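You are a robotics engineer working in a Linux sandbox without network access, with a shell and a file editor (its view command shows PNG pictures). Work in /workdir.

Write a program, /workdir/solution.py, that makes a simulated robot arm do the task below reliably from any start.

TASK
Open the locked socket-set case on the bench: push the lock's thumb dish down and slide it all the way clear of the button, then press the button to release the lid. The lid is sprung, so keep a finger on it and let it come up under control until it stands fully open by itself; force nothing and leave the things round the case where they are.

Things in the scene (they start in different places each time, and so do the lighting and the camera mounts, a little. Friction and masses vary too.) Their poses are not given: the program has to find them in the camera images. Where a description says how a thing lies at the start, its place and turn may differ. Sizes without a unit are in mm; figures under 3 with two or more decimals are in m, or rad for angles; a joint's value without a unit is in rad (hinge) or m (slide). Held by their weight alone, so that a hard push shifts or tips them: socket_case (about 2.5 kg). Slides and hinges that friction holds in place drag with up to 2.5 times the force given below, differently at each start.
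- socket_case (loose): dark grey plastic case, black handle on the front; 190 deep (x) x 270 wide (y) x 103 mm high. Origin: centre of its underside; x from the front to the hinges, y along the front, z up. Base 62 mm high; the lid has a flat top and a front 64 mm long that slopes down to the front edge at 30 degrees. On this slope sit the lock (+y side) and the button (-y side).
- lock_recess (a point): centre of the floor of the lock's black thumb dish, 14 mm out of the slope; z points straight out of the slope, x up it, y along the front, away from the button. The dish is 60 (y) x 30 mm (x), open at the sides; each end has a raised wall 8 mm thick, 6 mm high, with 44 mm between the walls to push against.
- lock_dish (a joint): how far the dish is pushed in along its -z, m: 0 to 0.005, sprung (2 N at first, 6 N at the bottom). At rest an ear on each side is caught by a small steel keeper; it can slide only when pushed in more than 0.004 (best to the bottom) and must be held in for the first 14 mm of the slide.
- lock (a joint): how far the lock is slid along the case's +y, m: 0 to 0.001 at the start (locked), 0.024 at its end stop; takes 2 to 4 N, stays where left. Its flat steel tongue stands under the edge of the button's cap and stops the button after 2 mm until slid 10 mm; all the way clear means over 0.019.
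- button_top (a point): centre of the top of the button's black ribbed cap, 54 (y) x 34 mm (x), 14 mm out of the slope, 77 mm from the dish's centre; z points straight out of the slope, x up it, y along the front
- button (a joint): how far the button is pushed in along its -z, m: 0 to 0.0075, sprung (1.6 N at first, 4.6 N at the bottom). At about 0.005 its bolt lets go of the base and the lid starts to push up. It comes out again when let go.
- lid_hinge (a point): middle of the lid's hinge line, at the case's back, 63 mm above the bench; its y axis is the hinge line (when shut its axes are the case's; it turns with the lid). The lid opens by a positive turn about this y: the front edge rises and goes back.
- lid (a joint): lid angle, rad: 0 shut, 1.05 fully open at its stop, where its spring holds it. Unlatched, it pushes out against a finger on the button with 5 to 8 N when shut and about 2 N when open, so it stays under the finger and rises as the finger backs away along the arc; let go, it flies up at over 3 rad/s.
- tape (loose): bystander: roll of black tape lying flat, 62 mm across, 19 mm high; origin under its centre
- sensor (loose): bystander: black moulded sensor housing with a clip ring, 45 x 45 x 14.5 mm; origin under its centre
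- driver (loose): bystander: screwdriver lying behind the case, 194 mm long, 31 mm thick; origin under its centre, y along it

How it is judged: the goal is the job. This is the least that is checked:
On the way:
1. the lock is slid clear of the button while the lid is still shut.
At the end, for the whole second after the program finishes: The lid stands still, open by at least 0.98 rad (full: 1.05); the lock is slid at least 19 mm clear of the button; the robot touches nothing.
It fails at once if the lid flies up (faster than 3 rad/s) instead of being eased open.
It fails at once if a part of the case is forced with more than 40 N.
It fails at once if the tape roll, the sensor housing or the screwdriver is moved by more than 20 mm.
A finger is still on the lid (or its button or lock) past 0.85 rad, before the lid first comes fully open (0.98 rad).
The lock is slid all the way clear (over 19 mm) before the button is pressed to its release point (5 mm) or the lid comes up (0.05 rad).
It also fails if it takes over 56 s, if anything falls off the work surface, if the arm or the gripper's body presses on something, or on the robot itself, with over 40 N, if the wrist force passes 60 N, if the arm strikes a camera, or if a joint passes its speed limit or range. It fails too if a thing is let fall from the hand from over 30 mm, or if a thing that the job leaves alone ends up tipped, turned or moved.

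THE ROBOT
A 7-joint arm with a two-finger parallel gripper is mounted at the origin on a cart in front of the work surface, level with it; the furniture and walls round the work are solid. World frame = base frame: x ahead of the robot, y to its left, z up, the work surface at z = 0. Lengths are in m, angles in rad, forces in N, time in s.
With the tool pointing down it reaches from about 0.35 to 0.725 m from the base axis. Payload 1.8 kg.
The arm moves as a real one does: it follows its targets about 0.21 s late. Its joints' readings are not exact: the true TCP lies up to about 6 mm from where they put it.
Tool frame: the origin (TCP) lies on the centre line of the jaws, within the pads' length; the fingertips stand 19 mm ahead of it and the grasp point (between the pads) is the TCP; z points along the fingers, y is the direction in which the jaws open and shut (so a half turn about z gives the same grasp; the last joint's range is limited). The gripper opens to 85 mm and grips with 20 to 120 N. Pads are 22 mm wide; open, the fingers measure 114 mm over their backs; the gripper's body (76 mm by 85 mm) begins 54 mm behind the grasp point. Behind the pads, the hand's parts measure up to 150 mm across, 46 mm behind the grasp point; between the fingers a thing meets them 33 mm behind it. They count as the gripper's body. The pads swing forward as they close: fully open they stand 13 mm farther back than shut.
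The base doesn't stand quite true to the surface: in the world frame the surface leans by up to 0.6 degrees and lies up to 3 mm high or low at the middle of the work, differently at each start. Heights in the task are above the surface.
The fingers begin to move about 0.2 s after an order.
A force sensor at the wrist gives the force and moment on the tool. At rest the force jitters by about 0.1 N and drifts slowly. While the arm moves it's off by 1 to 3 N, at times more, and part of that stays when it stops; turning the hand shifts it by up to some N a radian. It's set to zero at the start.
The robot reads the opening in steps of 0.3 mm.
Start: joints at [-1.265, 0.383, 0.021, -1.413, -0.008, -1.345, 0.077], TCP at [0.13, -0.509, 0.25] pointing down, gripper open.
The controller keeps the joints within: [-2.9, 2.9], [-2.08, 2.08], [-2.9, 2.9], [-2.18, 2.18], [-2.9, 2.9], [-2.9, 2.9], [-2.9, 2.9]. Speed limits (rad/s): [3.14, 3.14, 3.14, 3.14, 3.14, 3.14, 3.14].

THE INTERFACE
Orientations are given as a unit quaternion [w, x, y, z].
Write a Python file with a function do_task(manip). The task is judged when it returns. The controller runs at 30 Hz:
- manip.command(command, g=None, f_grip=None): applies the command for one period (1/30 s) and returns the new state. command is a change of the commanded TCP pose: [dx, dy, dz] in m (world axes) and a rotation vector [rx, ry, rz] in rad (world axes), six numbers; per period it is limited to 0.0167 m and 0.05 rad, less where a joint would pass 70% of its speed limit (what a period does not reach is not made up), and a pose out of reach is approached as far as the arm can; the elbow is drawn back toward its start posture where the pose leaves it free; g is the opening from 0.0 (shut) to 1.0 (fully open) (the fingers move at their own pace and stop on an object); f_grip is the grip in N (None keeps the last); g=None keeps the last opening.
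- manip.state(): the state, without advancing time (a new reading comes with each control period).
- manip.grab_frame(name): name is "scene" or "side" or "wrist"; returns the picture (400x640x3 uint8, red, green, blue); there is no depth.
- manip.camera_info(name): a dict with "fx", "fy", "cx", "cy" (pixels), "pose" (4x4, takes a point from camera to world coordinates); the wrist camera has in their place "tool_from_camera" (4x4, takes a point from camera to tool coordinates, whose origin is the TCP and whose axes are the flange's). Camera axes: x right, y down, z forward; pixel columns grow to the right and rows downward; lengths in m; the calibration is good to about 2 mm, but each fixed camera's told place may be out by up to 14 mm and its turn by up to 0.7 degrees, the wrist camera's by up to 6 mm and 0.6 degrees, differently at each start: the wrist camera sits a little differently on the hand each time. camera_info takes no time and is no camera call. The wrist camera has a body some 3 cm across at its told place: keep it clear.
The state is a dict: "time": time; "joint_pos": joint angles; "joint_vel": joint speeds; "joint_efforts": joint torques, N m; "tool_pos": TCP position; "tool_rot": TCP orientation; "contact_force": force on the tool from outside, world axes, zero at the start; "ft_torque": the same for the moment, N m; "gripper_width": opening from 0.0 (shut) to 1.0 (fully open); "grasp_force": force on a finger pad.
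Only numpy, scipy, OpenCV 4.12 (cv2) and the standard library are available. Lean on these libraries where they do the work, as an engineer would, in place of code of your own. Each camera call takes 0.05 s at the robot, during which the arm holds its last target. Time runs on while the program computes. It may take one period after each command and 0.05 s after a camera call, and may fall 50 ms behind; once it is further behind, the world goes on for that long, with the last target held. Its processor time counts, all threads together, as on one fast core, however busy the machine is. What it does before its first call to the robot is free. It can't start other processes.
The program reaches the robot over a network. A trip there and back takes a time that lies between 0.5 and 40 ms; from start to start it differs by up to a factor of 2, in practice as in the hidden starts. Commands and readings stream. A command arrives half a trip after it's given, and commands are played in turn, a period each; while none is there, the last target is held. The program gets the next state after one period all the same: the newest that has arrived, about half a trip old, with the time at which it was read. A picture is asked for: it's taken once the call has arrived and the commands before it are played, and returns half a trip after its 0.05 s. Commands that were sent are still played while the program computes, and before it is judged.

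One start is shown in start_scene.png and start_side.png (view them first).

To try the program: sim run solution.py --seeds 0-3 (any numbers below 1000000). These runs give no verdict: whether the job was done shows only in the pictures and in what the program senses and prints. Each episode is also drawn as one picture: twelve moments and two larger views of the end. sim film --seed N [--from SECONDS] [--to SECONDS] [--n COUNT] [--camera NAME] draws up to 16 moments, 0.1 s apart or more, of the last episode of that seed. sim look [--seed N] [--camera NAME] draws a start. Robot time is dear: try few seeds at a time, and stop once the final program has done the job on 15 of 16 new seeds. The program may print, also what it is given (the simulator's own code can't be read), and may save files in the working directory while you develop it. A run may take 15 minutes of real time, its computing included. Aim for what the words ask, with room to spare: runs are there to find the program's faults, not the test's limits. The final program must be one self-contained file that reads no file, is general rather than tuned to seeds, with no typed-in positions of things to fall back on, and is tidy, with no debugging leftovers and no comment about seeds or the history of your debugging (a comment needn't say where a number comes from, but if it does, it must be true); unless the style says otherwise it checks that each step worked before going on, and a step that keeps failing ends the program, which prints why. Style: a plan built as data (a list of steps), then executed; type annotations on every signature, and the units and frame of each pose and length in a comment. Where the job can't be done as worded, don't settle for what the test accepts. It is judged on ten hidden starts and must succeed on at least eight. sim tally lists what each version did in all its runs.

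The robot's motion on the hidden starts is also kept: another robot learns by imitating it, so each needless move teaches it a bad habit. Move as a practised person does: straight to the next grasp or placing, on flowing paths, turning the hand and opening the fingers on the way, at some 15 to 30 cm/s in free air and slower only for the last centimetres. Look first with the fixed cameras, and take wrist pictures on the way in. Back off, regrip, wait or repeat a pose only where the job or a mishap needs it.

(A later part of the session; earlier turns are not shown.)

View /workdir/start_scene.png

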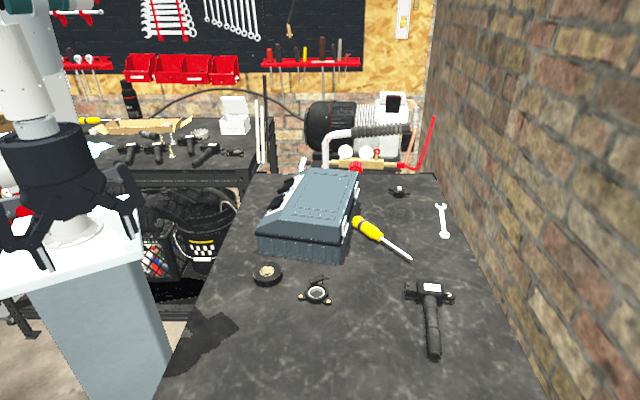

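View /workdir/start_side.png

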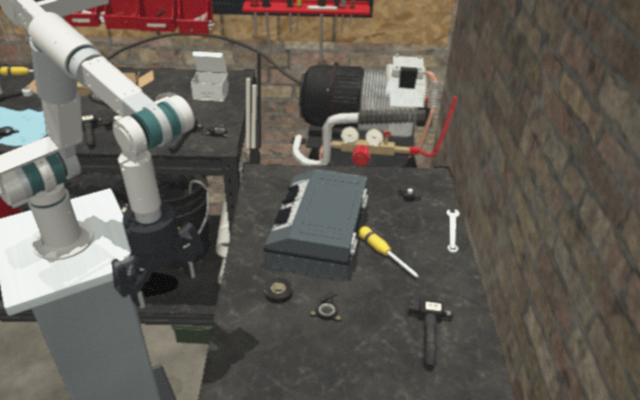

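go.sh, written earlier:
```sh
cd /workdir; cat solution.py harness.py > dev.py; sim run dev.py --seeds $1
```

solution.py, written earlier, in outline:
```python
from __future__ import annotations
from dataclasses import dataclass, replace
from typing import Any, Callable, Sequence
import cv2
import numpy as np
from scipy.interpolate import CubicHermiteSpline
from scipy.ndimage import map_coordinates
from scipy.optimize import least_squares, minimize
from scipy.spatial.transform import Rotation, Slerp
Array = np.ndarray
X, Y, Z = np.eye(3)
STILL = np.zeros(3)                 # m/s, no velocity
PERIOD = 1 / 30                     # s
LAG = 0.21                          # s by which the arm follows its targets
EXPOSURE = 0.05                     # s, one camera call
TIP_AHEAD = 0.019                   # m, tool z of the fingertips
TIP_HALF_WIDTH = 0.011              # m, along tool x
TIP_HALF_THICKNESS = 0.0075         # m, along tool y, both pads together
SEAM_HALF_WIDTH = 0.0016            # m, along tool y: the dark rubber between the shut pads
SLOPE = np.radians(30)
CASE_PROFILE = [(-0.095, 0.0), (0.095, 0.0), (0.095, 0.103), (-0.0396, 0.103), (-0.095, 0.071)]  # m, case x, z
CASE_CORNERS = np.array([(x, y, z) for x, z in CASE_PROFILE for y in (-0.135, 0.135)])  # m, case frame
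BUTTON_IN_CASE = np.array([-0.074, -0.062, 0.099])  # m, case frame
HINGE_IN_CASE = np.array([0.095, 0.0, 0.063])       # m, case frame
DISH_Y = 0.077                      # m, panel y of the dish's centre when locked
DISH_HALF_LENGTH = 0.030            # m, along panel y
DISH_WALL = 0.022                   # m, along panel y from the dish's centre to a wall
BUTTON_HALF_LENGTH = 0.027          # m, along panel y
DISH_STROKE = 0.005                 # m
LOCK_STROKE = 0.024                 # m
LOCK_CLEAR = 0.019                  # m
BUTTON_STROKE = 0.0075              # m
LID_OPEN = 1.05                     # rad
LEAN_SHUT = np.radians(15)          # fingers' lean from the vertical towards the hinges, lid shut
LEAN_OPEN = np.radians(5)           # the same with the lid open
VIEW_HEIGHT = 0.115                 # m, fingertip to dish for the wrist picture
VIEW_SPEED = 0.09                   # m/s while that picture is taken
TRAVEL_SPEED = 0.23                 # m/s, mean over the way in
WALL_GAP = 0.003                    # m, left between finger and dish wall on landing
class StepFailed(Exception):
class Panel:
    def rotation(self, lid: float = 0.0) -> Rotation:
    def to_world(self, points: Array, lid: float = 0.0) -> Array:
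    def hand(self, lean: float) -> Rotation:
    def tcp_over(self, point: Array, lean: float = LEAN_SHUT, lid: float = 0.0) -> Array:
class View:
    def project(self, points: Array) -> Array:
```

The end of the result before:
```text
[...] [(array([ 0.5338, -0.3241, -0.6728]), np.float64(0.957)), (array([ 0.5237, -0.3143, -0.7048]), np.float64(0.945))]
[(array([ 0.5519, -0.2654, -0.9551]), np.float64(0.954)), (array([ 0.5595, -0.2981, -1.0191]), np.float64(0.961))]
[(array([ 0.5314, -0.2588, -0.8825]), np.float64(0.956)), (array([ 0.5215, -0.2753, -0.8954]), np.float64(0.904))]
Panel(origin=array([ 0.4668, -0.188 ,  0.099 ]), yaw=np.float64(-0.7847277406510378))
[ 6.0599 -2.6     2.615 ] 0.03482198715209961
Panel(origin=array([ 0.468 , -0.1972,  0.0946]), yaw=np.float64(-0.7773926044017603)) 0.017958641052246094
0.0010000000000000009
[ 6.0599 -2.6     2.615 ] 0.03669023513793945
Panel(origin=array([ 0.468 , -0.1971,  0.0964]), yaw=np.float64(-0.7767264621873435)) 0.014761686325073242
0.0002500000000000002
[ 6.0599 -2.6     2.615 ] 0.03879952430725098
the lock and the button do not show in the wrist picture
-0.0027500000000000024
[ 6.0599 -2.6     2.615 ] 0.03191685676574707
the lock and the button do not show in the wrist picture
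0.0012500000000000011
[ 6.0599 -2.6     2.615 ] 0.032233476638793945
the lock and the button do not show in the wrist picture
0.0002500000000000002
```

```bash
cd /workdir; bash go.sh 0; cat > tr.py <<'E'
import pickle,sys,glob,os,numpy as np
from scipy.spatial.transform import Rotation as R
np.set_printoptions(precision=1,suppress=True,linewidth=160,floatmode='fixed')
f='d/r_%s.pk'%sys.argv[1] if sys.argv[1]!='last' else max(glob.glob('d/r_*'),key=os.path.getmtime)
log,pics=pickle.load(open(f,'rb'));o,yaw=log[-1][4];P=R.from_euler('ZY',[yaw,-np.pi/6]).inv()
H=R.from_euler('ZYX',[yaw,-np.radians(15),np.pi]);off=H.apply([0,0,.019])-P.inv().apply([0,0,.011*np.sin(np.radians(15))])
k=int(sys.argv[2]);t0=float(sys.argv[3]) if len(sys.argv)>3 else 0;t1=float(sys.argv[4]) if len(sys.argv)>4 else 99
for w,tg,s,tare,_ in log[::k]:
    if t0<=s['time']<=t1: print('%.2f'%s['time'],w[:10],P.apply(tg+off-o)*1e3,P.apply(s['tool_pos']+off-o)*1e3,P.apply(s['contact_force']-tare),'%.2f'%s['joint_pos'][3])
print([(p[0],round(p[4]['time'],3),round(p[5]['time'],3)) for p in pics])
E
python3 tr.py last 2 2
```

```text
seed 0: ran (19.47 s)
  peaks (forces smoothed over 0.04 s; joint_speed as a share of its limit): {'wrist_N': 18.58, 'joint_speed': 0.19}
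  printed:
    [(array([ 0.5605, -0.1957, -0.7631]), np.float64(0.934070638128053)), (array([ 0.5463, -0.2118, -0.7759]), np.float64(0.9509728790773081))]
    mount [ 6.0599 -2.6     2.615 ] panel Panel(origin=array([ 0.4672, -0.1968,  0.0932]), yaw=np.float64(-0.7750274775608218)) [10.0621  0.0244 -5.8389]
    depth 0.0045480457268733294
    slid 0.022499999999999996
    rec 0.2156
seed 0 drawn, picture: /workdir/pics/film_3_0.png
1 run
2.03 find_lock [ 41.4  -2.6 169.2] [ 43.2 -63.8 171.6] [-0.1  1.1  0.2] -1.81
2.10 find_lock [ 40.4  12.7 168.5] [ 41.5 -46.1 172.5] [-0.4 -1.0  1.2] -1.81
2.17 find_lock [ 39.2  26.7 167.4] [ 38.7 -29.0 172.5] [-1.8 -1.2 -0.4] -1.81
2.23 find_lock [ 38.0  39.5 165.8] [ 36.5 -12.8 172.2] [-1.4 -0.3  0.6] -1.80
2.30 find_lock [ 36.8  50.7 163.6] [ 35.4   2.3 171.7] [-1.3  0.1  1.3] -1.80
2.37 find_lock [ 35.5  60.4 161.0] [ 34.1  16.8 170.8] [-1.9 -1.1 -0.1] -1.79
2.43 find_lock [ 34.1  68.3 157.7] [ 32.7  29.8 169.5] [-1.5 -0.1 -1.1] -1.79
2.50 find_lock [ 32.8  74.5 153.9] [ 31.3  41.3 167.6] [-1.5 -1.2 -0.2] -1.78
2.57 find_lock [ 31.3  78.7 149.4] [ 29.9  51.4 165.2] [-0.6 -0.9  0.3] -1.78
2.63 find_lock [ 29.8  80.9 144.3] [ 28.6  60.1 162.2] [-1.2 -1.3  0.0] -1.78
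2.70 find_lock [ 28.3  81.2 138.6] [ 27.7  68.1 158.5] [-2.2  0.2 -0.3] -1.77
2.77 find_lock [ 26.7  81.2 132.8] [ 27.4  72.6 153.6] [-1.8  0.9 -0.8] -1.77
2.83 find_lock [ 25.2  81.2 127.0] [ 27.6  75.3 148.4] [-1.4 -0.3 -0.0] -1.77
2.90 find_lock [ 23.6  81.2 121.2] [ 28.6  77.4 143.3] [ 0.1 -0.6 -0.0] -1.77
2.97 find_lock [ 22.0  81.2 115.4] [ 27.8  77.9 137.5] [-0.5 -0.5  0.6] -1.78
3.11 push_dish [ 21.2  78.0 112.9] [ 23.7  77.6 124.8] [-1.3  0.1 -0.6] -1.79
3.17 push_dish [ 19.4  78.3 105.8] [ 22.6  77.4 120.7] [-1.5 -1.4 -0.5] -1.80
3.24 push_dish [17.4 78.8 98.0] [ 21.6  77.5 116.4] [-0.4 -1.0  0.2] -1.80
3.31 push_dish [15.4 79.5 89.7] [ 20.0  77.8 111.0] [-0.3 -1.1 -0.7] -1.81
3.38 push_dish [13.2 80.3 81.0] [ 18.2  78.0 104.5] [-1.2 -2.0 -0.4] -1.81
3.44 push_dish [11.0 81.1 72.1] [16.3 78.4 97.1] [-0.8 -1.2  0.7] -1.82
3.51 push_dish [ 8.9 82.0 63.2] [14.2 79.0 89.2] [-1.3 -0.3 -0.9] -1.83
3.58 push_dish [ 6.8 83.0 54.4] [12.1 79.7 80.8] [-0.7 -1.2 -0.5] -1.83
3.64 push_dish [ 4.7 83.9 45.8] [10.0 80.4 72.2] [-2.2 -1.8 -1.1] -1.84
3.71 push_dish [ 2.8 84.9 37.8] [ 7.9 81.3 63.4] [-0.6 -1.8 -0.4] -1.84
3.77 push_dish [ 1.1 85.8 30.3] [ 5.8 82.2 54.8] [-0.3 -1.3  0.0] -1.85
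3.84 push_dish [-0.5 86.6 23.6] [ 3.8 83.1 46.4] [-0.6 -0.4 -0.0] -1.85
3.91 push_dish [-1.8 87.3 17.9] [ 1.8 84.0 38.4] [-1.0 -0.4 -1.0] -1.86
3.98 push_dish [-2.8 87.8 13.2] [ 0.0 84.9 31.0] [-1.2 -1.3 -0.3] -1.86
4.04 push_dish [-3.6 88.3  9.8] [-1.6 85.7 24.2] [-0.8 -1.1  0.2] -1.86
4.11 push_dish [-4.0 88.5  7.9] [-3.0 86.4 18.4] [-0.5 -0.8 -0.3] -1.86
4.17 push_dish [-4.0 88.5  7.3] [-4.1 86.9 13.6] [-0.7 -1.5 -0.5] -1.86
4.24 push_dish [-4.0 88.5  6.9] [-5.0 87.3 10.0] [-0.5 -1.1 -0.1] -1.86
4.31 push_dish [-4.0 88.5  6.5] [-5.6 87.4  7.5] [-1.3 -0.8 -0.8] -1.86
4.38 push_dish [-4.0 88.5  6.1] [-6.1 87.2  5.9] [-1.5 -1.1 -0.0] -1.86
4.44 push_dish [-4.0 88.5  5.7] [-6.9 87.0  4.8] [-1.1 -1.0 -0.3] -1.86
4.51 push_dish [-4.0 88.5  5.3] [-7.5 86.7  4.1] [-1.0 -1.0 -0.4] -1.86
4.58 push_dish [-4.0 88.5  4.9] [-8.1 86.6  3.4] [-0.2 -0.3 -0.1] -1.86
4.64 push_dish [-4.0 88.5  4.5] [-7.7 86.8  3.0] [ 0.4  0.0 -0.1] -1.86
4.71 push_dish [-4.0 88.5  4.1] [-7.2 87.1  2.7] [ 0.4 -0.4  0.2] -1.86
4.78 push_dish [-4.0 88.5  3.7] [-6.9 87.4  2.3] [ 0.3 -0.6  0.1] -1.85
4.84 push_dish [-4.0 88.5  3.3] [-6.7 87.5  2.0] [ 0.1 -0.3  0.6] -1.85
4.91 push_dish [-4.0 88.5  2.9] [-6.7 87.6  1.8] [ 0.0 -0.5  1.7] -1.85
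4.97 push_dish [-4.0 88.5  2.5] [-6.7 87.6  1.4] [-0.3 -0.9  1.8] -1.85
5.04 push_dish [-4.0 88.5  2.1] [-6.7 87.6  1.0] [-0.4 -1.3  2.2] -1.85
5.11 push_dish [-4.0 88.5  1.7] [-6.6 87.6  0.6] [-0.7 -1.4  2.7] -1.85
5.17 push_dish [-4.0 88.5  1.3] [-6.6 87.6  0.2] [-0.6 -1.7  2.8] -1.85
5.24 push_dish [-4.0 88.5  0.9] [-6.6 87.7 -0.2] [-0.6 -1.6  3.4] -1.85
5.31 push_dish [-4.0 88.5  0.5] [-6.6 87.7 -0.6] [-0.9 -1.5  3.2] -1.85
5.38 push_dish [-4.0 88.5  0.1] [-6.6 87.7 -1.0] [-1.2 -1.4  4.0] -1.84
5.44 push_dish [-4.0 88.5 -0.3] [-6.6 87.7 -1.4] [-1.2 -1.8  4.6] -1.84
5.51 push_dish [-4.0 88.5 -0.7] [-6.6 87.7 -1.8] [-1.2 -2.0  4.6] -1.84
5.58 push_dish [-4.0 88.5 -1.1] [-6.5 87.7 -2.2] [-1.5 -1.9  4.8] -1.84
5.64 push_dish [-4.0 88.5 -1.5] [-6.6 87.7 -2.6] [-1.7 -2.1  5.1] -1.84
5.71 push_dish [-4.0 88.5 -1.9] [-6.5 87.7 -3.0] [-1.3 -2.2  5.4] -1.84
5.78 push_dish [-4.0 88.5 -2.3] [-6.6 87.7 -3.4] [-1.5 -2.3  5.8] -1.84
5.84 push_dish [-4.0 88.5 -2.7] [-6.6 87.7 -3.8] [-1.7 -2.3  6.8] -1.84
5.91 push_dish [-4.0 88.5 -3.1] [-6.6 87.7 -4.0] [-2.0 -2.5  8.2] -1.84
5.97 push_dish [-4.0 88.5 -3.1] [-6.3 88.1 -4.3] [-1.2 -2.1  7.9] -1.84
6.04 push_dish [-4.0 88.5 -3.1] [-5.9 88.4 -4.6] [-1.2 -1.8  7.7] -1.83
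6.11 push_dish [-4.0 88.5 -3.1] [-6.0 88.4 -4.8] [-1.6 -1.9  7.8] -1.83
6.17 push_dish [-4.0 88.5 -3.1] [-6.0 88.4 -4.9] [-1.7 -2.0  8.4] -1.83
6.24 push_dish [-4.0 88.5 -3.1] [-6.0 88.5 -4.9] [-2.0 -1.9  8.6] -1.83
6.31 push_dish [-4.0 88.5 -3.1] [-6.0 88.4 -5.0] [-1.8 -2.2  8.6] -1.83
6.38 push_dish [-4.0 88.5 -3.1] [-6.0 88.4 -5.0] [-1.8 -1.9  8.5] -1.83
6.44 slide_lock [-4.0 88.9 -3.2] [-6.0 88.4 -5.0] [-1.9 -2.0  8.8] -1.83
6.51 slide_lock [-4.0 89.7 -3.2] [-6.0 88.4 -5.0] [-1.7 -2.3  8.8] -1.83
6.58 slide_lock [-4.0 90.5 -3.2] [-6.0 88.5 -5.0] [-1.9 -2.5  8.9] -1.83
6.64 slide_lock [-4.0 91.3 -3.2] [-5.9 88.6 -5.1] [-1.6 -2.6  9.0] -1.83
6.71 slide_lock [-4.0 92.1 -3.2] [-5.4 89.0 -5.2] [-1.0 -2.1  7.5] -1.83
6.78 slide_lock [-4.0 92.9 -3.2] [-5.1 89.3 -5.4] [-1.3 -3.1  7.4] -1.82
6.84 slide_lock [-4.0 93.7 -3.3] [-4.8 89.7 -5.6] [-1.1 -3.1  7.4] -1.82
6.91 slide_lock [-4.0 94.5 -3.3] [-4.5 90.4 -5.7] [-1.3 -3.2  7.6] -1.82
6.97 slide_lock [-4.0 95.3 -3.4] [-4.4 91.2 -5.8] [-1.0 -3.1  7.4] -1.82
7.04 slide_lock [-4.0 96.1 -3.4] [-4.3 92.0 -5.8] [-0.9 -3.2  7.3] -1.82
7.11 slide_lock [-4.0 96.9 -3.4] [-4.2 92.7 -5.9] [-1.3 -3.1  7.5] -1.82
7.17 slide_lock [-4.0 97.7 -3.5] [-4.2 93.5 -5.9] [-1.3 -3.1  7.5] -1.81
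7.24 slide_lock [-4.0 98.5 -3.5] [-4.2 94.3 -6.0] [-1.1 -2.7  7.0] -1.81
7.31 slide_lock [-4.0 99.3 -3.5] [-4.2 95.1 -6.0] [-0.8 -3.0  7.2] -1.81
7.38 slide_lock [ -4.0 100.1  -3.6] [-4.2 95.9 -6.0] [-0.7 -2.8  7.2] -1.81
7.44 slide_lock [ -4.0 100.9  -3.6] [-4.2 96.8 -6.0] [-1.3 -3.1  7.4] -1.81
7.51 slide_lock [ -4.0 101.7  -3.6] [-4.1 97.6 -6.0] [-1.2 -3.0  7.5] -1.80
7.58 slide_lock [ -4.0 102.5  -3.7] [-4.2 98.4 -6.1] [-1.0 -2.8  7.4] -1.80
7.64 slide_lock [ -4.0 103.3  -3.7] [-4.1 99.2 -6.1] [-0.9 -3.1  7.6] -1.80
7.71 slide_lock [ -4.0 104.1  -3.7] [ -4.1 100.1  -6.1] [-1.1 -2.9  7.9] -1.80
7.78 slide_lock [ -4.0 104.9  -3.8] [ -4.1 100.9  -6.1] [-1.0 -2.9  7.9] -1.80
7.84 slide_lock [ -4.0 105.7  -3.8] [ -4.1 101.7  -6.1] [-0.7 -2.9  8.0] -1.80
7.91 slide_lock [ -4.0 106.5  -3.8] [ -4.1 102.5  -6.1] [-1.0 -2.9  8.4] -1.79
7.97 slide_lock [ -4.0 107.3  -3.8] [ -4.1 103.4  -6.2] [-1.0 -3.5  7.9] -1.79
8.04 slide_lock [ -4.0 108.1  -3.9] [ -4.0 104.2  -6.2] [-1.0 -3.1  8.0] -1.79
8.11 slide_lock [ -4.0 108.9  -3.9] [ -4.0 105.0  -6.2] [-0.6 -3.1  8.1] -1.79
8.18 slide_lock [ -4.0 109.7  -3.9] [ -4.0 105.9  -6.2] [-1.0 -3.0  8.2] -1.79
8.24 slide_lock [ -4.0 110.5  -3.9] [ -4.0 106.7  -6.2] [-0.6 -3.2  8.3] -1.78
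8.31 slide_lock [ -4.0 111.3  -4.0] [ -4.0 107.6  -6.2] [-0.6 -3.5  8.2] -1.78
8.38 slide_lock [ -4.0 112.1  -4.0] [ -3.9 108.4  -6.2] [-0.6 -3.5  7.8] -1.78
8.44 slide_lock [ -4.0 112.9  -4.0] [ -3.9 109.2  -6.2] [-0.8 -3.6  8.3] -1.78
8.51 slide_lock [ -4.0 113.7  -4.0] [ -3.9 110.0  -6.3] [-1.1 -2.8  8.3] -1.78
8.57 slide_lock [ -4.0 114.5  -4.1] [ -3.9 110.8  -6.3] [-0.7 -3.2  7.8] -1.78
8.64 slide_lock [ -4.0 115.3  -4.1] [ -3.9 111.6  -6.3] [-0.5 -3.7  7.9] -1.77
8.71 slide_lock [ -4.0 116.1  -4.1] [ -3.9 112.4  -6.3] [-0.2 -3.5  8.3] -1.77
8.78 slide_lock [ -4.0 116.9  -4.1] [ -3.9 113.2  -6.3] [-0.1 -2.7  7.8] -1.77
8.84 slide_lock [ -4.0 117.7  -4.2] [ -3.6 113.7  -6.4] [-0.6 -3.4  7.7] -1.77
8.91 slide_lock [ -4.0 118.5  -4.2] [ -3.2 114.2  -6.6] [-0.0 -3.3  7.2] -1.77
8.97 slide_lock [ -4.0 118.5  -4.2] [ -3.0 114.5  -6.8] [ 0.0 -3.6  7.8] -1.76
9.04 slide_lock [ -4.0 118.5  -4.2] [ -2.7 114.7  -7.0] [-0.2 -3.5  7.9] -1.76
9.11 slide_lock [ -4.0 118.5  -4.2] [ -2.5 115.1  -7.1] [-0.3 -3.6  7.5] -1.76
9.18 cross_to_b [ -4.0 118.5  -3.1] [ -2.4 115.1  -7.2] [-0.3 -3.4  7.9] -1.76
9.24 cross_to_b [ -4.0 118.4  -0.4] [ -2.3 115.2  -7.1] [-0.4 -3.3  7.5] -1.76
9.31 cross_to_b [ -4.0 117.9   3.5] [ -2.3 115.1  -7.0] [ 0.0 -3.0  6.5] -1.76
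9.38 cross_to_b [ -4.0 116.4   8.0] [ -2.3 115.1  -6.8] [ 0.8 -2.1  5.8] -1.76
9.44 cross_to_b [ -4.0 113.8  12.4] [ -2.3 115.1  -5.3] [ 1.3 -1.7  5.1] -1.76
9.51 cross_to_b [ -3.9 108.9  16.1] [ -2.1 115.2  -1.9] [ 0.7 -1.9  2.0] -1.76
9.57 cross_to_b [-3.5 99.9 18.5] [ -3.2 116.4   2.4] [ 0.5  0.4 -0.6] -1.76
9.64 cross_to_b [-2.9 87.6 20.0] [ -5.0 116.3   7.6] [ 2.5  0.1 -0.3] -1.77
9.71 cross_to_b [-2.1 73.3 20.6] [ -6.8 112.7  11.7] [-0.9  0.1 -0.2] -1.78
9.78 cross_to_b [-1.4 58.1 20.7] [ -6.0 102.9  14.6] [0.1 0.6 0.4] -1.79
9.84 cross_to_b [-0.7 43.4 20.5] [-5.3 90.9 16.4] [0.2 0.4 1.1] -1.81
9.91 cross_to_b [-0.2 30.3 20.2] [-4.2 77.6 17.4] [-1.2  0.4 -0.2] -1.83
9.97 cross_to_b [-0.0 20.0 20.0] [-3.1 63.5 17.8] [-1.8 -0.8  0.9] -1.85
10.12 cross_to_b [ 0.1 11.9 19.2] [-1.2 35.0 17.7] [ 0.2  0.2 -1.4] -1.88
10.18 cross_to_b [ 0.1  6.3 17.3] [ 0.3 24.4 17.2] [ 0.4 -1.3  0.3] -1.89
10.25 cross_to_b [ 0.1  2.7 14.6] [-1.1 20.1 17.1] [-0.9 -0.2  0.8] -1.90
10.32 cross_to_b [ 0.1  0.8 11.5] [-1.9 15.8 16.5] [ 0.6 -0.7  0.1] -1.91
10.38 cross_to_b [ 0.1 -0.1  8.5] [-2.5 11.8 15.0] [-0.5  0.2 -0.1] -1.92
10.45 cross_to_b [ 0.0 -0.2  6.0] [-1.7  6.7 13.2] [-0.8 -0.0  0.2] -1.92
10.52 cross_to_b [ 0.0 -0.0  4.4] [-0.4  2.8 11.1] [ 0.8 -0.6  0.3] -1.92
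10.58 press_butt [-0.0 -0.0  3.8] [-0.1 -0.3  8.2] [ 0.6 -0.6  0.2] -1.93
10.65 press_butt [-0.0 -0.0  3.4] [-0.4 -1.1  5.8] [ 1.1 -0.4  0.2] -1.93
10.72 press_butt [-0.0 -0.0  3.0] [-1.1 -0.8  4.0] [ 0.8 -0.4  0.6] -1.93
10.78 press_butt [-0.0 -0.0  2.6] [-1.4 -0.5  2.7] [ 0.2 -1.0  0.2] -1.93
10.85 press_butt [-0.0 -0.0  2.2] [-1.8 -0.4  1.8] [ 0.1 -0.5 -0.1] -1.93
10.92 press_butt [-0.0 -0.0  1.8] [-2.1 -0.3  1.1] [ 0.5 -0.0 -0.0] -1.93
10.98 press_butt [ 0.0 -0.0  1.4] [-2.1 -0.3  0.7] [ 0.6 -0.4  1.9] -1.93
11.05 press_butt [ 0.0 -0.0  1.0] [-2.1 -0.3  0.2] [ 1.0 -0.2  2.0] -1.93
11.12 press_butt [ 0.0 -0.0  0.6] [-2.1 -0.3 -0.2] [ 0.9 -1.0  2.1] -1.93
11.18 press_butt [ 0.0 -0.0  0.2] [-2.2 -0.3 -0.7] [ 0.9 -0.5  2.2] -1.93
11.25 press_butt [ 0.0 -0.0 -0.2] [-2.2 -0.4 -1.2] [ 1.5 -0.2  2.5] -1.93
11.32 press_butt [ 0.0 -0.0 -0.6] [-2.2 -0.4 -1.7] [ 1.8 -0.7  2.6] -1.93
11.38 press_butt [ 0.0 -0.0 -1.0] [-2.3 -0.4 -2.1] [ 2.1 -0.5  2.8] -1.93
11.45 press_butt [ 0.0 -0.0 -1.4] [-2.3 -0.4 -2.5] [ 2.3 -0.2  2.6] -1.93
11.52 press_butt [ 0.0 -0.0 -1.8] [-2.3 -0.4 -3.0] [ 2.4 -0.1  2.9] -1.93
11.58 press_butt [ 0.0 -0.0 -2.2] [-2.3 -0.4 -3.5] [2.4 0.0 3.1] -1.93
11.65 press_butt [ 0.0 -0.0 -2.6] [-2.3 -0.4 -3.8] [2.6 0.1 3.7] -1.93
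11.72 press_butt [ 0.0 -0.0 -3.0] [-2.2 -0.4 -4.1] [ 2.6 -0.3  3.5] -1.92
11.78 press_butt [ 0.0 -0.0 -3.4] [-1.5 -0.4 -4.5] [ 3.6 -0.3  3.8] -1.92
11.85 press_butt [ 0.0 -0.0 -3.8] [-1.4 -0.4 -5.0] [ 3.1 -0.4  4.2] -1.92
11.92 press_butt [ 0.0 -0.0 -4.2] [-1.6 -0.4 -5.4] [3.3 0.1 4.1] -1.92
11.98 press_butt [ 0.0 -0.0 -4.6] [-1.8 -0.4 -5.8] [3.1 0.1 4.1] -1.92
12.05 press_butt [ 0.0 -0.0 -5.0] [-2.1 -0.4 -6.1] [ 2.5 -0.1  4.0] -1.92
12.12 press_butt [ 0.0 -0.0 -5.4] [-2.4 -0.4 -6.4] [3.0 0.1 4.2] -1.92
12.18 press_butt [ 0.0 -0.0 -5.8] [-2.6 -0.4 -6.8] [2.7 0.2 4.3] -1.92
12.25 press_butt [ 0.0 -0.0 -6.2] [-2.6 -0.4 -7.2] [2.5 0.2 5.4] -1.92
12.32 press_butt [ 0.0 -0.0 -6.6] [-2.7 -0.5 -7.4] [ 2.3 -0.0  7.5] -1.92
12.38 press_butt [ 0.0 -0.0 -7.0] [-2.7 -0.4 -7.5] [ 2.0 -0.1 10.0] -1.92
12.45 press_butt [ 0.0 -0.0 -7.4] [-2.7 -0.4 -7.7] [ 2.0 -0.6 12.1] -1.92
12.52 press_butt [ 0.0 -0.0 -7.4] [-2.8 -0.4 -7.8] [ 1.8 -0.2 13.8] -1.92
12.58 press_butt [ 0.0 -0.0 -7.4] [-2.8 -0.4 -7.9] [ 1.8 -0.4 15.7] -1.92
12.65 press_butt [ 0.0 -0.0 -7.4] [-2.9 -0.4 -8.1] [ 1.8 -0.4 17.0] -1.92
12.72 press_butt [ 0.0 -0.0 -7.4] [-2.9 -0.4 -8.1] [ 1.4 -0.5 17.4] -1.92
12.78 press_butt [ 0.0 -0.0 -7.4] [-2.8 -0.5 -8.1] [ 1.5 -0.4 18.1] -1.92
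12.85 press_butt [ 0.0 -0.0 -7.4] [-2.9 -0.5 -8.1] [ 1.5 -0.4 18.3] -1.92
12.92 press_butt [ 0.0 -0.0 -7.4] [-2.8 -0.4 -8.1] [ 1.5 -0.3 18.3] -1.92
12.98 raise_lid [ 0.0  0.0 -7.4] [-2.8 -0.5 -8.2] [ 1.5 -0.2 18.7] -1.92
13.05 raise_lid [ 0.3 -0.0 -7.1] [-2.8 -0.4 -8.2] [ 1.5 -0.1 18.7] -1.92
13.12 raise_lid [ 0.7 -0.0 -6.7] [-2.8 -0.5 -8.2] [ 1.4  0.0 18.7] -1.92
13.18 raise_lid [ 1.4 -0.0 -6.0] [-2.8 -0.5 -8.2] [ 1.0 -0.1 18.6] -1.92
13.25 raise_lid [ 2.2 -0.0 -5.1] [-2.7 -0.4 -8.1] [ 0.7 -0.6 18.3] -1.92
13.32 raise_lid [ 3.3 -0.0 -4.0] [-2.7 -0.4 -8.0] [ 0.8 -0.7 16.0] -1.92
13.38 raise_lid [ 4.6 -0.0 -2.8] [-2.6 -0.4 -7.7] [ 0.4 -0.6 12.9] -1.92
13.45 raise_lid [ 6.1 -0.0 -1.3] [-2.4 -0.4 -7.5] [-0.1 -0.1 10.1] -1.91
13.52 raise_lid [ 7.8 -0.0  0.2] [-2.1 -0.5 -7.1] [-0.7  0.8  6.7] -1.91
13.58 raise_lid [ 9.7 -0.0  1.9] [-1.5 -0.5 -6.5] [-0.2  0.6  6.8] -1.91
13.65 raise_lid [11.8 -0.0  3.8] [-0.7 -0.5 -5.7] [-0.7  0.4  6.2] -1.90
13.72 raise_lid [14.1  0.0  5.7] [ 0.5 -0.5 -4.4] [-1.1  0.6  6.8] -1.90
13.78 raise_lid [16.5 -0.0  7.7] [ 2.0 -0.5 -2.9] [-0.5  0.4  7.4] -1.89
13.85 raise_lid [19.2 -0.0  9.8] [ 3.8 -0.5 -1.2] [-1.1  0.1  7.7] -1.88
13.92 raise_lid [22.0 -0.0 11.9] [ 5.7 -0.5  0.7] [-1.3 -0.6  7.4] -1.87
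13.98 raise_lid [25.1 -0.0 14.1] [ 7.8 -0.6  2.7] [-1.1 -0.3  9.0] -1.87
14.05 raise_lid [28.3 -0.0 16.3] [10.0 -0.6  4.7] [-2.3  0.0  8.6] -1.86
14.12 raise_lid [31.6  0.0 18.5] [12.5 -0.6  6.8] [-1.6 -0.1  8.9] -1.85
14.18 raise_lid [35.2 -0.0 20.7] [15.1 -0.6  9.0] [-2.6 -0.3  9.7] -1.84
14.25 raise_lid [38.9 -0.0 22.9] [18.2 -0.7 11.1] [-2.0 -0.5  8.5] -1.83
14.32 raise_lid [42.8 -0.0 25.4] [22.3 -1.0 13.2] [-1.6 -0.7  9.1] -1.81
14.38 raise_lid [47.0 -0.0 27.9] [26.0 -1.0 15.4] [-0.9 -1.2  8.5] -1.80
14.45 raise_lid [51.4 -0.0 30.4] [29.4 -1.1 17.7] [-2.3 -0.8  8.9] -1.79
14.52 raise_lid [55.9 -0.0 32.8] [33.4 -1.2 20.2] [-1.8 -0.4  9.8] -1.77
14.58 raise_lid [60.5 -0.0 35.1] [37.7 -1.3 22.7] [-1.8 -0.6  8.5] -1.76
14.65 raise_lid [65.3 -0.0 37.3] [42.3 -1.4 25.5] [-1.5 -1.7  9.5] -1.74
14.72 raise_lid [70.2 -0.0 39.4] [47.1 -1.5 28.4] [-1.2 -1.9  8.4] -1.72
14.78 raise_lid [75.1 -0.0 41.3] [52.4 -1.5 31.4] [-0.9 -1.2 10.1] -1.70
14.85 raise_lid [80.2 -0.0 43.1] [57.4 -1.6 33.9] [-2.2 -1.9  9.5] -1.69
14.92 raise_lid [85.4  0.0 44.7] [62.1 -1.7 36.2] [-1.7 -2.3  9.6] -1.67
14.98 raise_lid [90.6 -0.0 46.2] [67.0 -1.7 38.4] [-2.7 -2.1 11.2] -1.65
15.05 raise_lid [95.8 -0.0 47.5] [72.4 -1.8 40.2] [-0.9 -2.4 11.1] -1.63
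15.12 raise_lid [101.1   0.0  48.6] [78.2 -1.9 41.9] [-0.8 -1.3 10.9] -1.61
15.18 raise_lid [106.4   0.0  49.6] [83.4 -1.9 43.6] [-1.5 -1.1 11.7] -1.59
15.25 raise_lid [111.6   0.0  50.4] [88.8 -2.0 45.1] [-1.2 -1.2 11.8] -1.56
15.32 raise_lid [116.9  -0.0  51.0] [94.4 -2.0 46.4] [-1.1 -2.2 11.7] -1.54
15.38 raise_lid [122.1   0.0  51.4] [100.0  -2.1  47.6] [ 0.2 -2.2 12.5] -1.52
15.45 raise_lid [127.2   0.0  51.7] [105.5  -2.2  48.6] [-0.0 -0.8 13.8] -1.50
15.52 raise_lid [132.2   0.0  51.9] [111.0  -2.2  49.5] [-0.4 -2.4 14.0] -1.48
15.58 raise_lid [137.1   0.0  51.9] [116.6  -2.2  50.3] [ 0.9 -2.4 14.1] -1.45
15.65 raise_lid [141.9  -0.0  51.8] [122.1  -2.3  50.9] [ 1.6 -1.9 14.1] -1.43
15.72 raise_lid [146.6   0.0  51.5] [127.5  -2.3  51.4] [ 1.5 -1.3 16.5] -1.41
15.78 raise_lid [151.1   0.0  51.2] [133.0  -2.4  51.8] [ 1.3 -0.7 16.4] -1.39
15.85 raise_lid [155.5  -0.0  50.7] [138.2  -2.4  52.0] [ 1.6 -1.2 16.9] -1.36
15.92 raise_lid [159.6  -0.0  50.2] [143.5  -2.5  52.0] [ 2.0 -0.7 16.6] -1.34
15.98 raise_lid [163.6   0.0  49.5] [148.5  -2.6  51.9] [ 2.7 -1.2 17.7] -1.32
16.05 raise_lid [167.4  -0.0  48.9] [153.4  -2.6  51.7] [ 2.6 -1.9 16.8] -1.30
16.12 raise_lid [170.9   0.0  48.2] [157.7  -2.5  50.5] [ 3.8 -0.7 14.1] -1.28
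16.18 raise_lid [174.3   0.0  47.4] [161.4  -2.5  49.8] [ 3.4 -1.3 14.4] -1.26
16.25 raise_lid [177.3  -0.0  46.7] [165.7  -2.6  49.3] [ 4.5 -1.1 14.0] -1.24
16.32 raise_lid [180.2  -0.0  45.9] [169.7  -2.6  48.8] [ 4.2 -0.7 14.5] -1.22
16.38 raise_lid [182.8   0.0  45.2] [172.1  -2.3  46.8] [ 4.2 -1.2 10.0] -1.21
16.45 raise_lid [185.1   0.0  44.5] [174.1  -2.0  45.3] [ 2.2 -1.4  5.7] -1.20
16.52 raise_lid [187.1  -0.0  43.9] [175.8  -1.7  43.7] [ 1.1 -0.2  5.7] -1.18
16.58 raise_lid [188.9   0.0  43.4] [178.3  -1.4  42.7] [ 1.2 -0.6  4.3] -1.17
16.65 raise_lid [190.3   0.0  42.9] [180.6  -1.2  41.8] [ 1.3 -0.5  3.6] -1.16
16.72 raise_lid [191.5  -0.0  42.5] [182.8  -0.9  40.9] [0.4 0.0 3.1] -1.14
16.78 raise_lid [192.3  -0.0  42.2] [184.6  -0.6  40.3] [ 0.8 -0.5  2.2] -1.14
16.85 raise_lid [192.8  -0.0  42.0] [185.9  -0.2  39.5] [ 0.8 -0.1  0.6] -1.13
16.92 raise_lid [193.0  -0.0  42.0] [187.0   0.2  39.1] [ 0.3 -0.1  0.1] -1.12
16.98 raise_lid [192.7  -0.0  43.3] [188.3   0.1  39.1] [0.7 0.1 0.6] -1.12
17.05 raise_lid [191.7  -0.0  47.1] [189.4  -0.2  39.1] [ 0.9 -0.3  0.5] -1.11
17.12 raise_lid [190.2  -0.0  52.8] [189.7  -0.4  39.6] [0.6 0.1 1.2] -1.11
17.18 raise_lid [188.3  -0.0  59.7] [189.1  -0.4  39.7] [-0.1 -0.4 -0.0] -1.11
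17.25 raise_lid [186.3  -0.0  67.3] [189.3   0.0  42.6] [0.6 0.1 0.2] -1.11
17.32 raise_lid [184.2  -0.0  75.1] [189.7  -1.5  48.3] [ 0.6 -0.7  0.5] -1.11
17.38 raise_lid [182.2  -0.0  82.4] [188.1  -1.9  54.8] [ 0.1 -0.3 -0.6] -1.12
17.45 raise_lid [180.5  -0.0  88.8] [186.6  -2.9  61.9] [-0.1 -0.8 -0.3] -1.13
17.52 raise_lid [179.2   0.0  93.6] [184.5  -2.9  69.4] [-1.1  0.7 -0.5] -1.14
17.58 raise_lid [178.4   0.0  96.3] [182.3  -1.9  76.7] [-0.2  0.4  0.2] -1.15
17.65 raise_lid [178.3   0.0  96.6] [180.3  -0.8  83.1] [-0.4  0.4  0.3] -1.15
17.72 raise_lid [178.3   0.0  96.6] [178.4   1.2  88.3] [-1.1 -0.7  1.6] -1.16
17.78 raise_lid [178.3   0.0  96.6] [176.4   3.8  91.5] [-0.3  0.9  1.0] -1.16
17.85 raise_lid [178.3   0.0  96.6] [176.6   1.5  92.7] [0.2 0.2 0.3] -1.16
17.92 raise_lid [178.3   0.0  96.6] [176.5   0.4  93.3] [0.1 0.3 0.6] -1.16
[('scene', 0.0, 0.067), ('side', 0.067, 0.133), ('wrist', 2.967, 3.042), ('wrist', 9.975, 10.05), ('wrist', 17.95, 18.025), ('scene', 18.025, 18.1), ('side', 18.1, 18.167)]
```

View /workdir/pics/film_3_0.png

```bash
cd /workdir; cat > pv.py <<'E'
import pickle,sys,cv2,numpy as np
log,pics=pickle.load(open('d/r_%s.pk'%sys.argv[1],'rb'));I=[p[2] for p in pics]
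while len(I)%2: I.append(I[0]*0)
cv2.imwrite('pics/v.png',np.vstack([np.hstack(I[i:i+2]) for i in range(2,len(I),2)])[...,::-1])
E
python3 pv.py 0.2156; sim film --seed 0 --from 12.8 --to 17.3 --n 12 --camera wrist
```

View /workdir/pics/v.png

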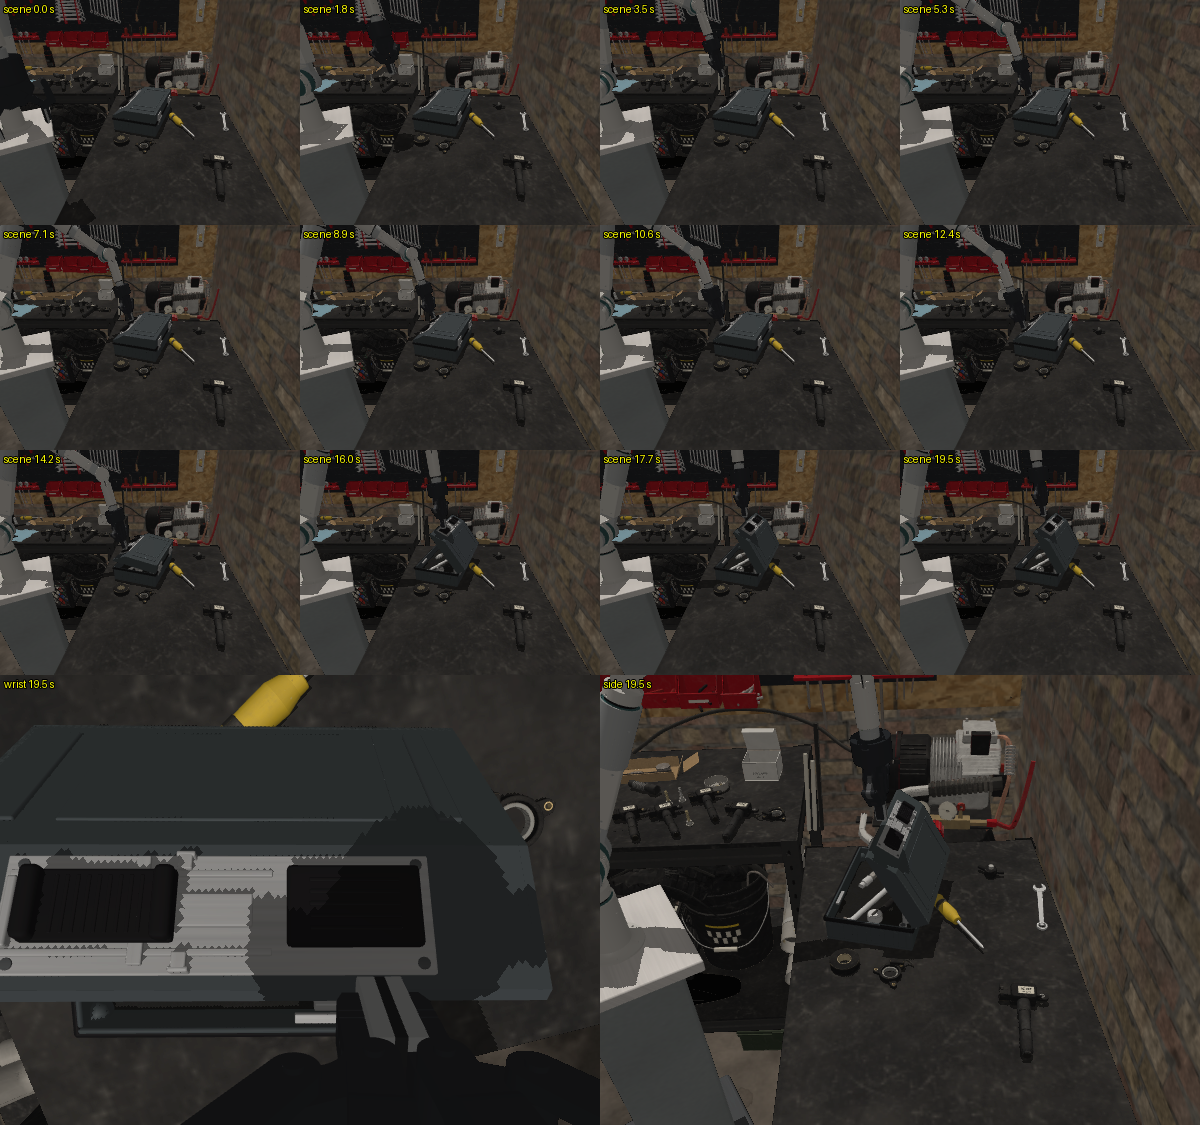

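```text
picture: /workdir/pics/part_0_0.png
```

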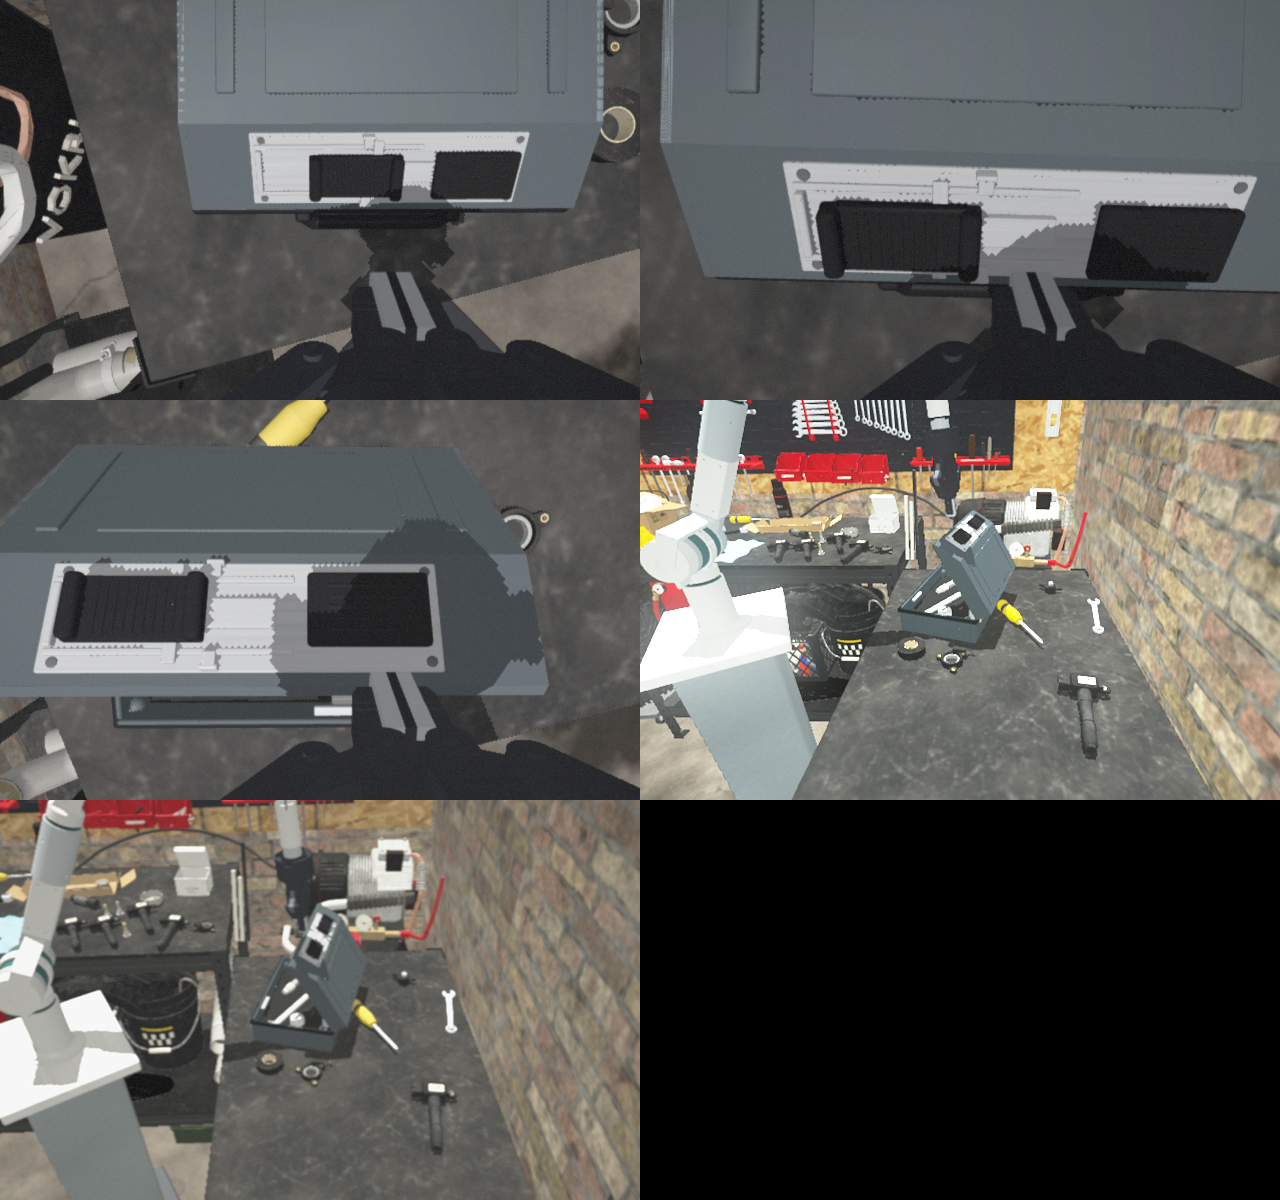

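View /workdir/pics/part_0_0.png

```bash
cd /workdir; cat > h.py <<'E'
from solution import *
import solution as S, pickle,sys
np.set_printoptions(precision=1,suppress=True,linewidth=160)
log,pics=pickle.load(open('d/r_%s.pk'%sys.argv[1],'rb'))
def W(s):
    T=np.eye(4);T[:3,:3]=Rotation.from_quat(np.roll(s['tool_rot'],-1)).as_matrix();T[:3,3]=s['tool_pos'];return T
w=[p for p in pics if p[0]=='wrist']
v=View(w[0][2],w[0][3],w[0][3]['tool_from_camera']);M=correct_mount(v)
o,yaw=log[-1][4];C=Rotation.from_euler('z',yaw)
for p,lid,sl in[(w[0],0,0),(w[1],0,.023),(w[-1],1.05,.023)]:
    T=W(p[5]);
    if lid==0: T[:3,3]=.33*T[:3,3]+.67*p[4]['tool_pos']
    v=View(p[2],p[3],T@M);g=v.grey()
    # plate corners by hand are not needed: use the dark patches
    mask=(g<70 if lid==0 else g<60).astype(np.uint8)
    cs=[c[:,0] for c in cv2.findContours(cv2.morphologyEx(mask,cv2.MORPH_OPEN,np.ones((5,5))),cv2.RETR_LIST,cv2.CHAIN_APPROX_SIMPLE)[0] if 3000<cv2.contourArea(c)<12000 and cv2.contourArea(c)>.88*cv2.contourArea(cv2.convexHull(c))]
    if len(cs)!=2: print(len(cs));continue
    cs.sort(key=lambda c:-c[:,0].mean());ex=np.concatenate([(c@COMPASS.T).max(0)+.5 for c in cs])
    def f(q):
        R=Panel(q[:3],q[3]).rotation(lid)
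        return np.concatenate([(v.project(q[:3]+R.apply(s))@COMPASS.T).max(0) for s in(BUTTON_SHAPE,DISH_SHAPE+q[4]*Y)])-ex
    r=least_squares(f,np.r_[Panel(o,yaw).to_world(np.zeros(3),lid),yaw,sl],x_scale='jac');print(C.inv().apply(r.x[:3]-o)*1e3,r.x[3:]*1e3,r.fun.std(),C.inv().apply(Panel(o,yaw).to_world(np.zeros(3),lid)-o)*1e3)
for wn,tg,s,tare,_ in log[::4]:
    if wn=='raise_lid':
        T=W(s);e=C.inv().apply(T[:3,3]+T[:3,:3]@[-.011,0,.019]-o)-(HINGE_IN_CASE-BUTTON_IN_CASE);F=C.inv().apply(s['contact_force']-tare)
        a=np.arctan2(e[2],-e[0]);rad=e/np.linalg.norm(e);print('%.2f r %.1f a %.2f Frad %.1f Ftan %.1f'%(s['time'],np.hypot(e[0],e[2])*1e3,a,F@rad,F@[np.sin(a),0,np.cos(a)]))
E
python3 h.py 0.2156
```

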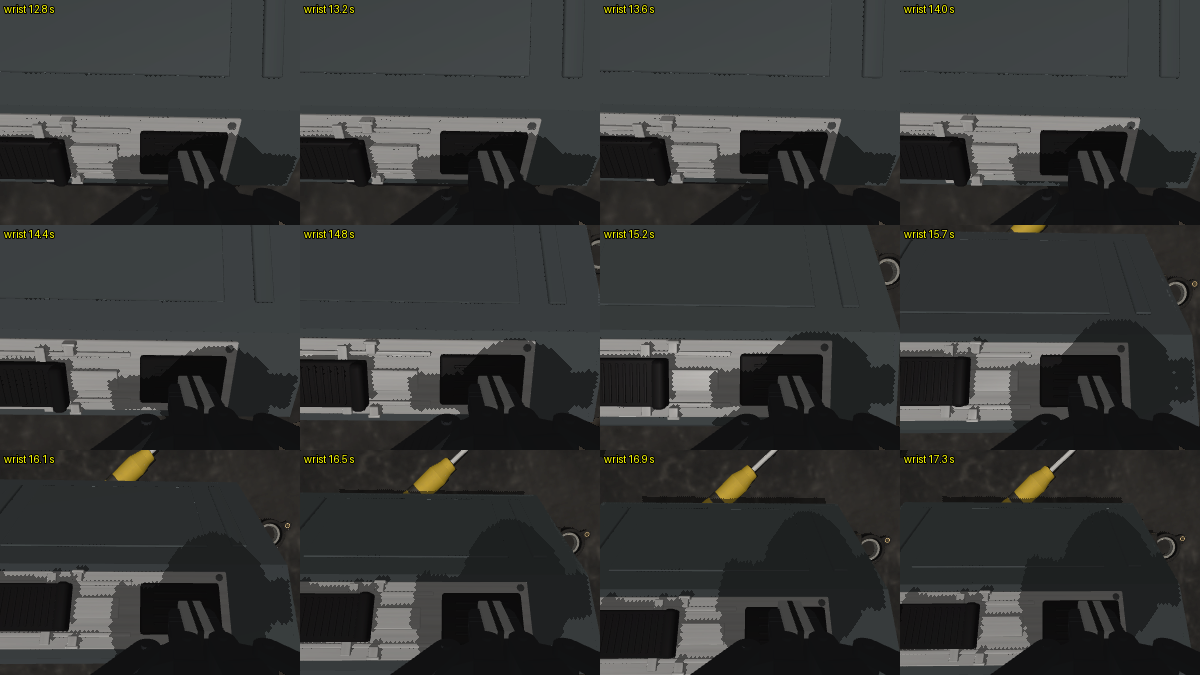

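```text
[ 2.3 -0.9 -5.6] [-774.5    1.1] 0.3473321461128511 [0. 0. 0.]
0
[125.1   1.4 125.7] [-786.    25.3] 0.7204931395323331 [116.1  -0.  128.5]
12.98 r 181.5 a 0.15 Frad 10.0 Ftan 15.6
13.12 r 181.5 a 0.15 Frad 10.0 Ftan 15.5
13.25 r 181.5 a 0.15 Frad 10.5 Ftan 14.7
13.38 r 181.6 a 0.15 Frad 7.5 Ftan 10.2
13.52 r 181.8 a 0.16 Frad 4.3 Ftan 4.8
13.65 r 181.7 a 0.17 Frad 4.1 Ftan 4.4
13.78 r 181.5 a 0.19 Frad 4.8 Ftan 5.3
13.92 r 181.3 a 0.22 Frad 5.9 Ftan 4.5
14.05 r 181.1 a 0.25 Frad 7.2 Ftan 4.5
14.18 r 180.8 a 0.29 Frad 8.4 Ftan 4.8
14.32 r 179.2 a 0.33 Frad 7.7 Ftan 4.8
14.45 r 178.3 a 0.38 Frad 8.2 Ftan 3.7
14.58 r 177.5 a 0.43 Frad 7.7 Ftan 3.4
14.72 r 177.2 a 0.50 Frad 8.0 Ftan 3.3
14.85 r 177.0 a 0.56 Frad 9.4 Ftan 2.5
14.98 r 177.0 a 0.62 Frad 11.4 Ftan 2.2
15.12 r 176.0 a 0.69 Frad 10.3 Ftan 3.0
15.25 r 175.8 a 0.75 Frad 11.3 Ftan 2.3
15.38 r 175.4 a 0.81 Frad 12.1 Ftan 3.1
15.52 r 175.3 a 0.88 Frad 13.9 Ftan 2.0
15.65 r 175.2 a 0.94 Frad 13.6 Ftan 3.1
15.78 r 175.4 a 1.00 Frad 15.6 Ftan 2.0
15.92 r 175.6 a 1.06 Frad 15.8 Ftan 1.8
16.05 r 175.7 a 1.12 Frad 16.5 Ftan 1.4
16.18 r 174.7 a 1.16 Frad 14.3 Ftan 1.7
16.32 r 174.9 a 1.21 Frad 14.3 Ftan 1.7
16.45 r 172.5 a 1.24 Frad 6.1 Ftan 1.1
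16.58 r 170.9 a 1.27 Frad 4.4 Ftan 0.2
16.72 r 170.2 a 1.29 Frad 2.9 Ftan -0.4
16.85 r 169.8 a 1.31 Frad 0.8 Ftan 0.6
16.98 r 170.0 a 1.33 Frad 0.7 Ftan 0.5
17.12 r 170.8 a 1.33 Frad 1.2 Ftan 0.3
17.25 r 173.7 a 1.33 Frad 0.3 Ftan 0.5
17.38 r 185.0 a 1.30 Frad -0.4 Ftan 0.3
17.52 r 198.4 a 1.27 Frad -0.9 Ftan -1.0
17.65 r 211.0 a 1.23 Frad 0.1 Ftan -0.4
17.78 r 218.6 a 1.21 Frad 0.7 Ftan -0.4
17.92 r 220.3 a 1.21 Frad 0.5 Ftan 0.0
```

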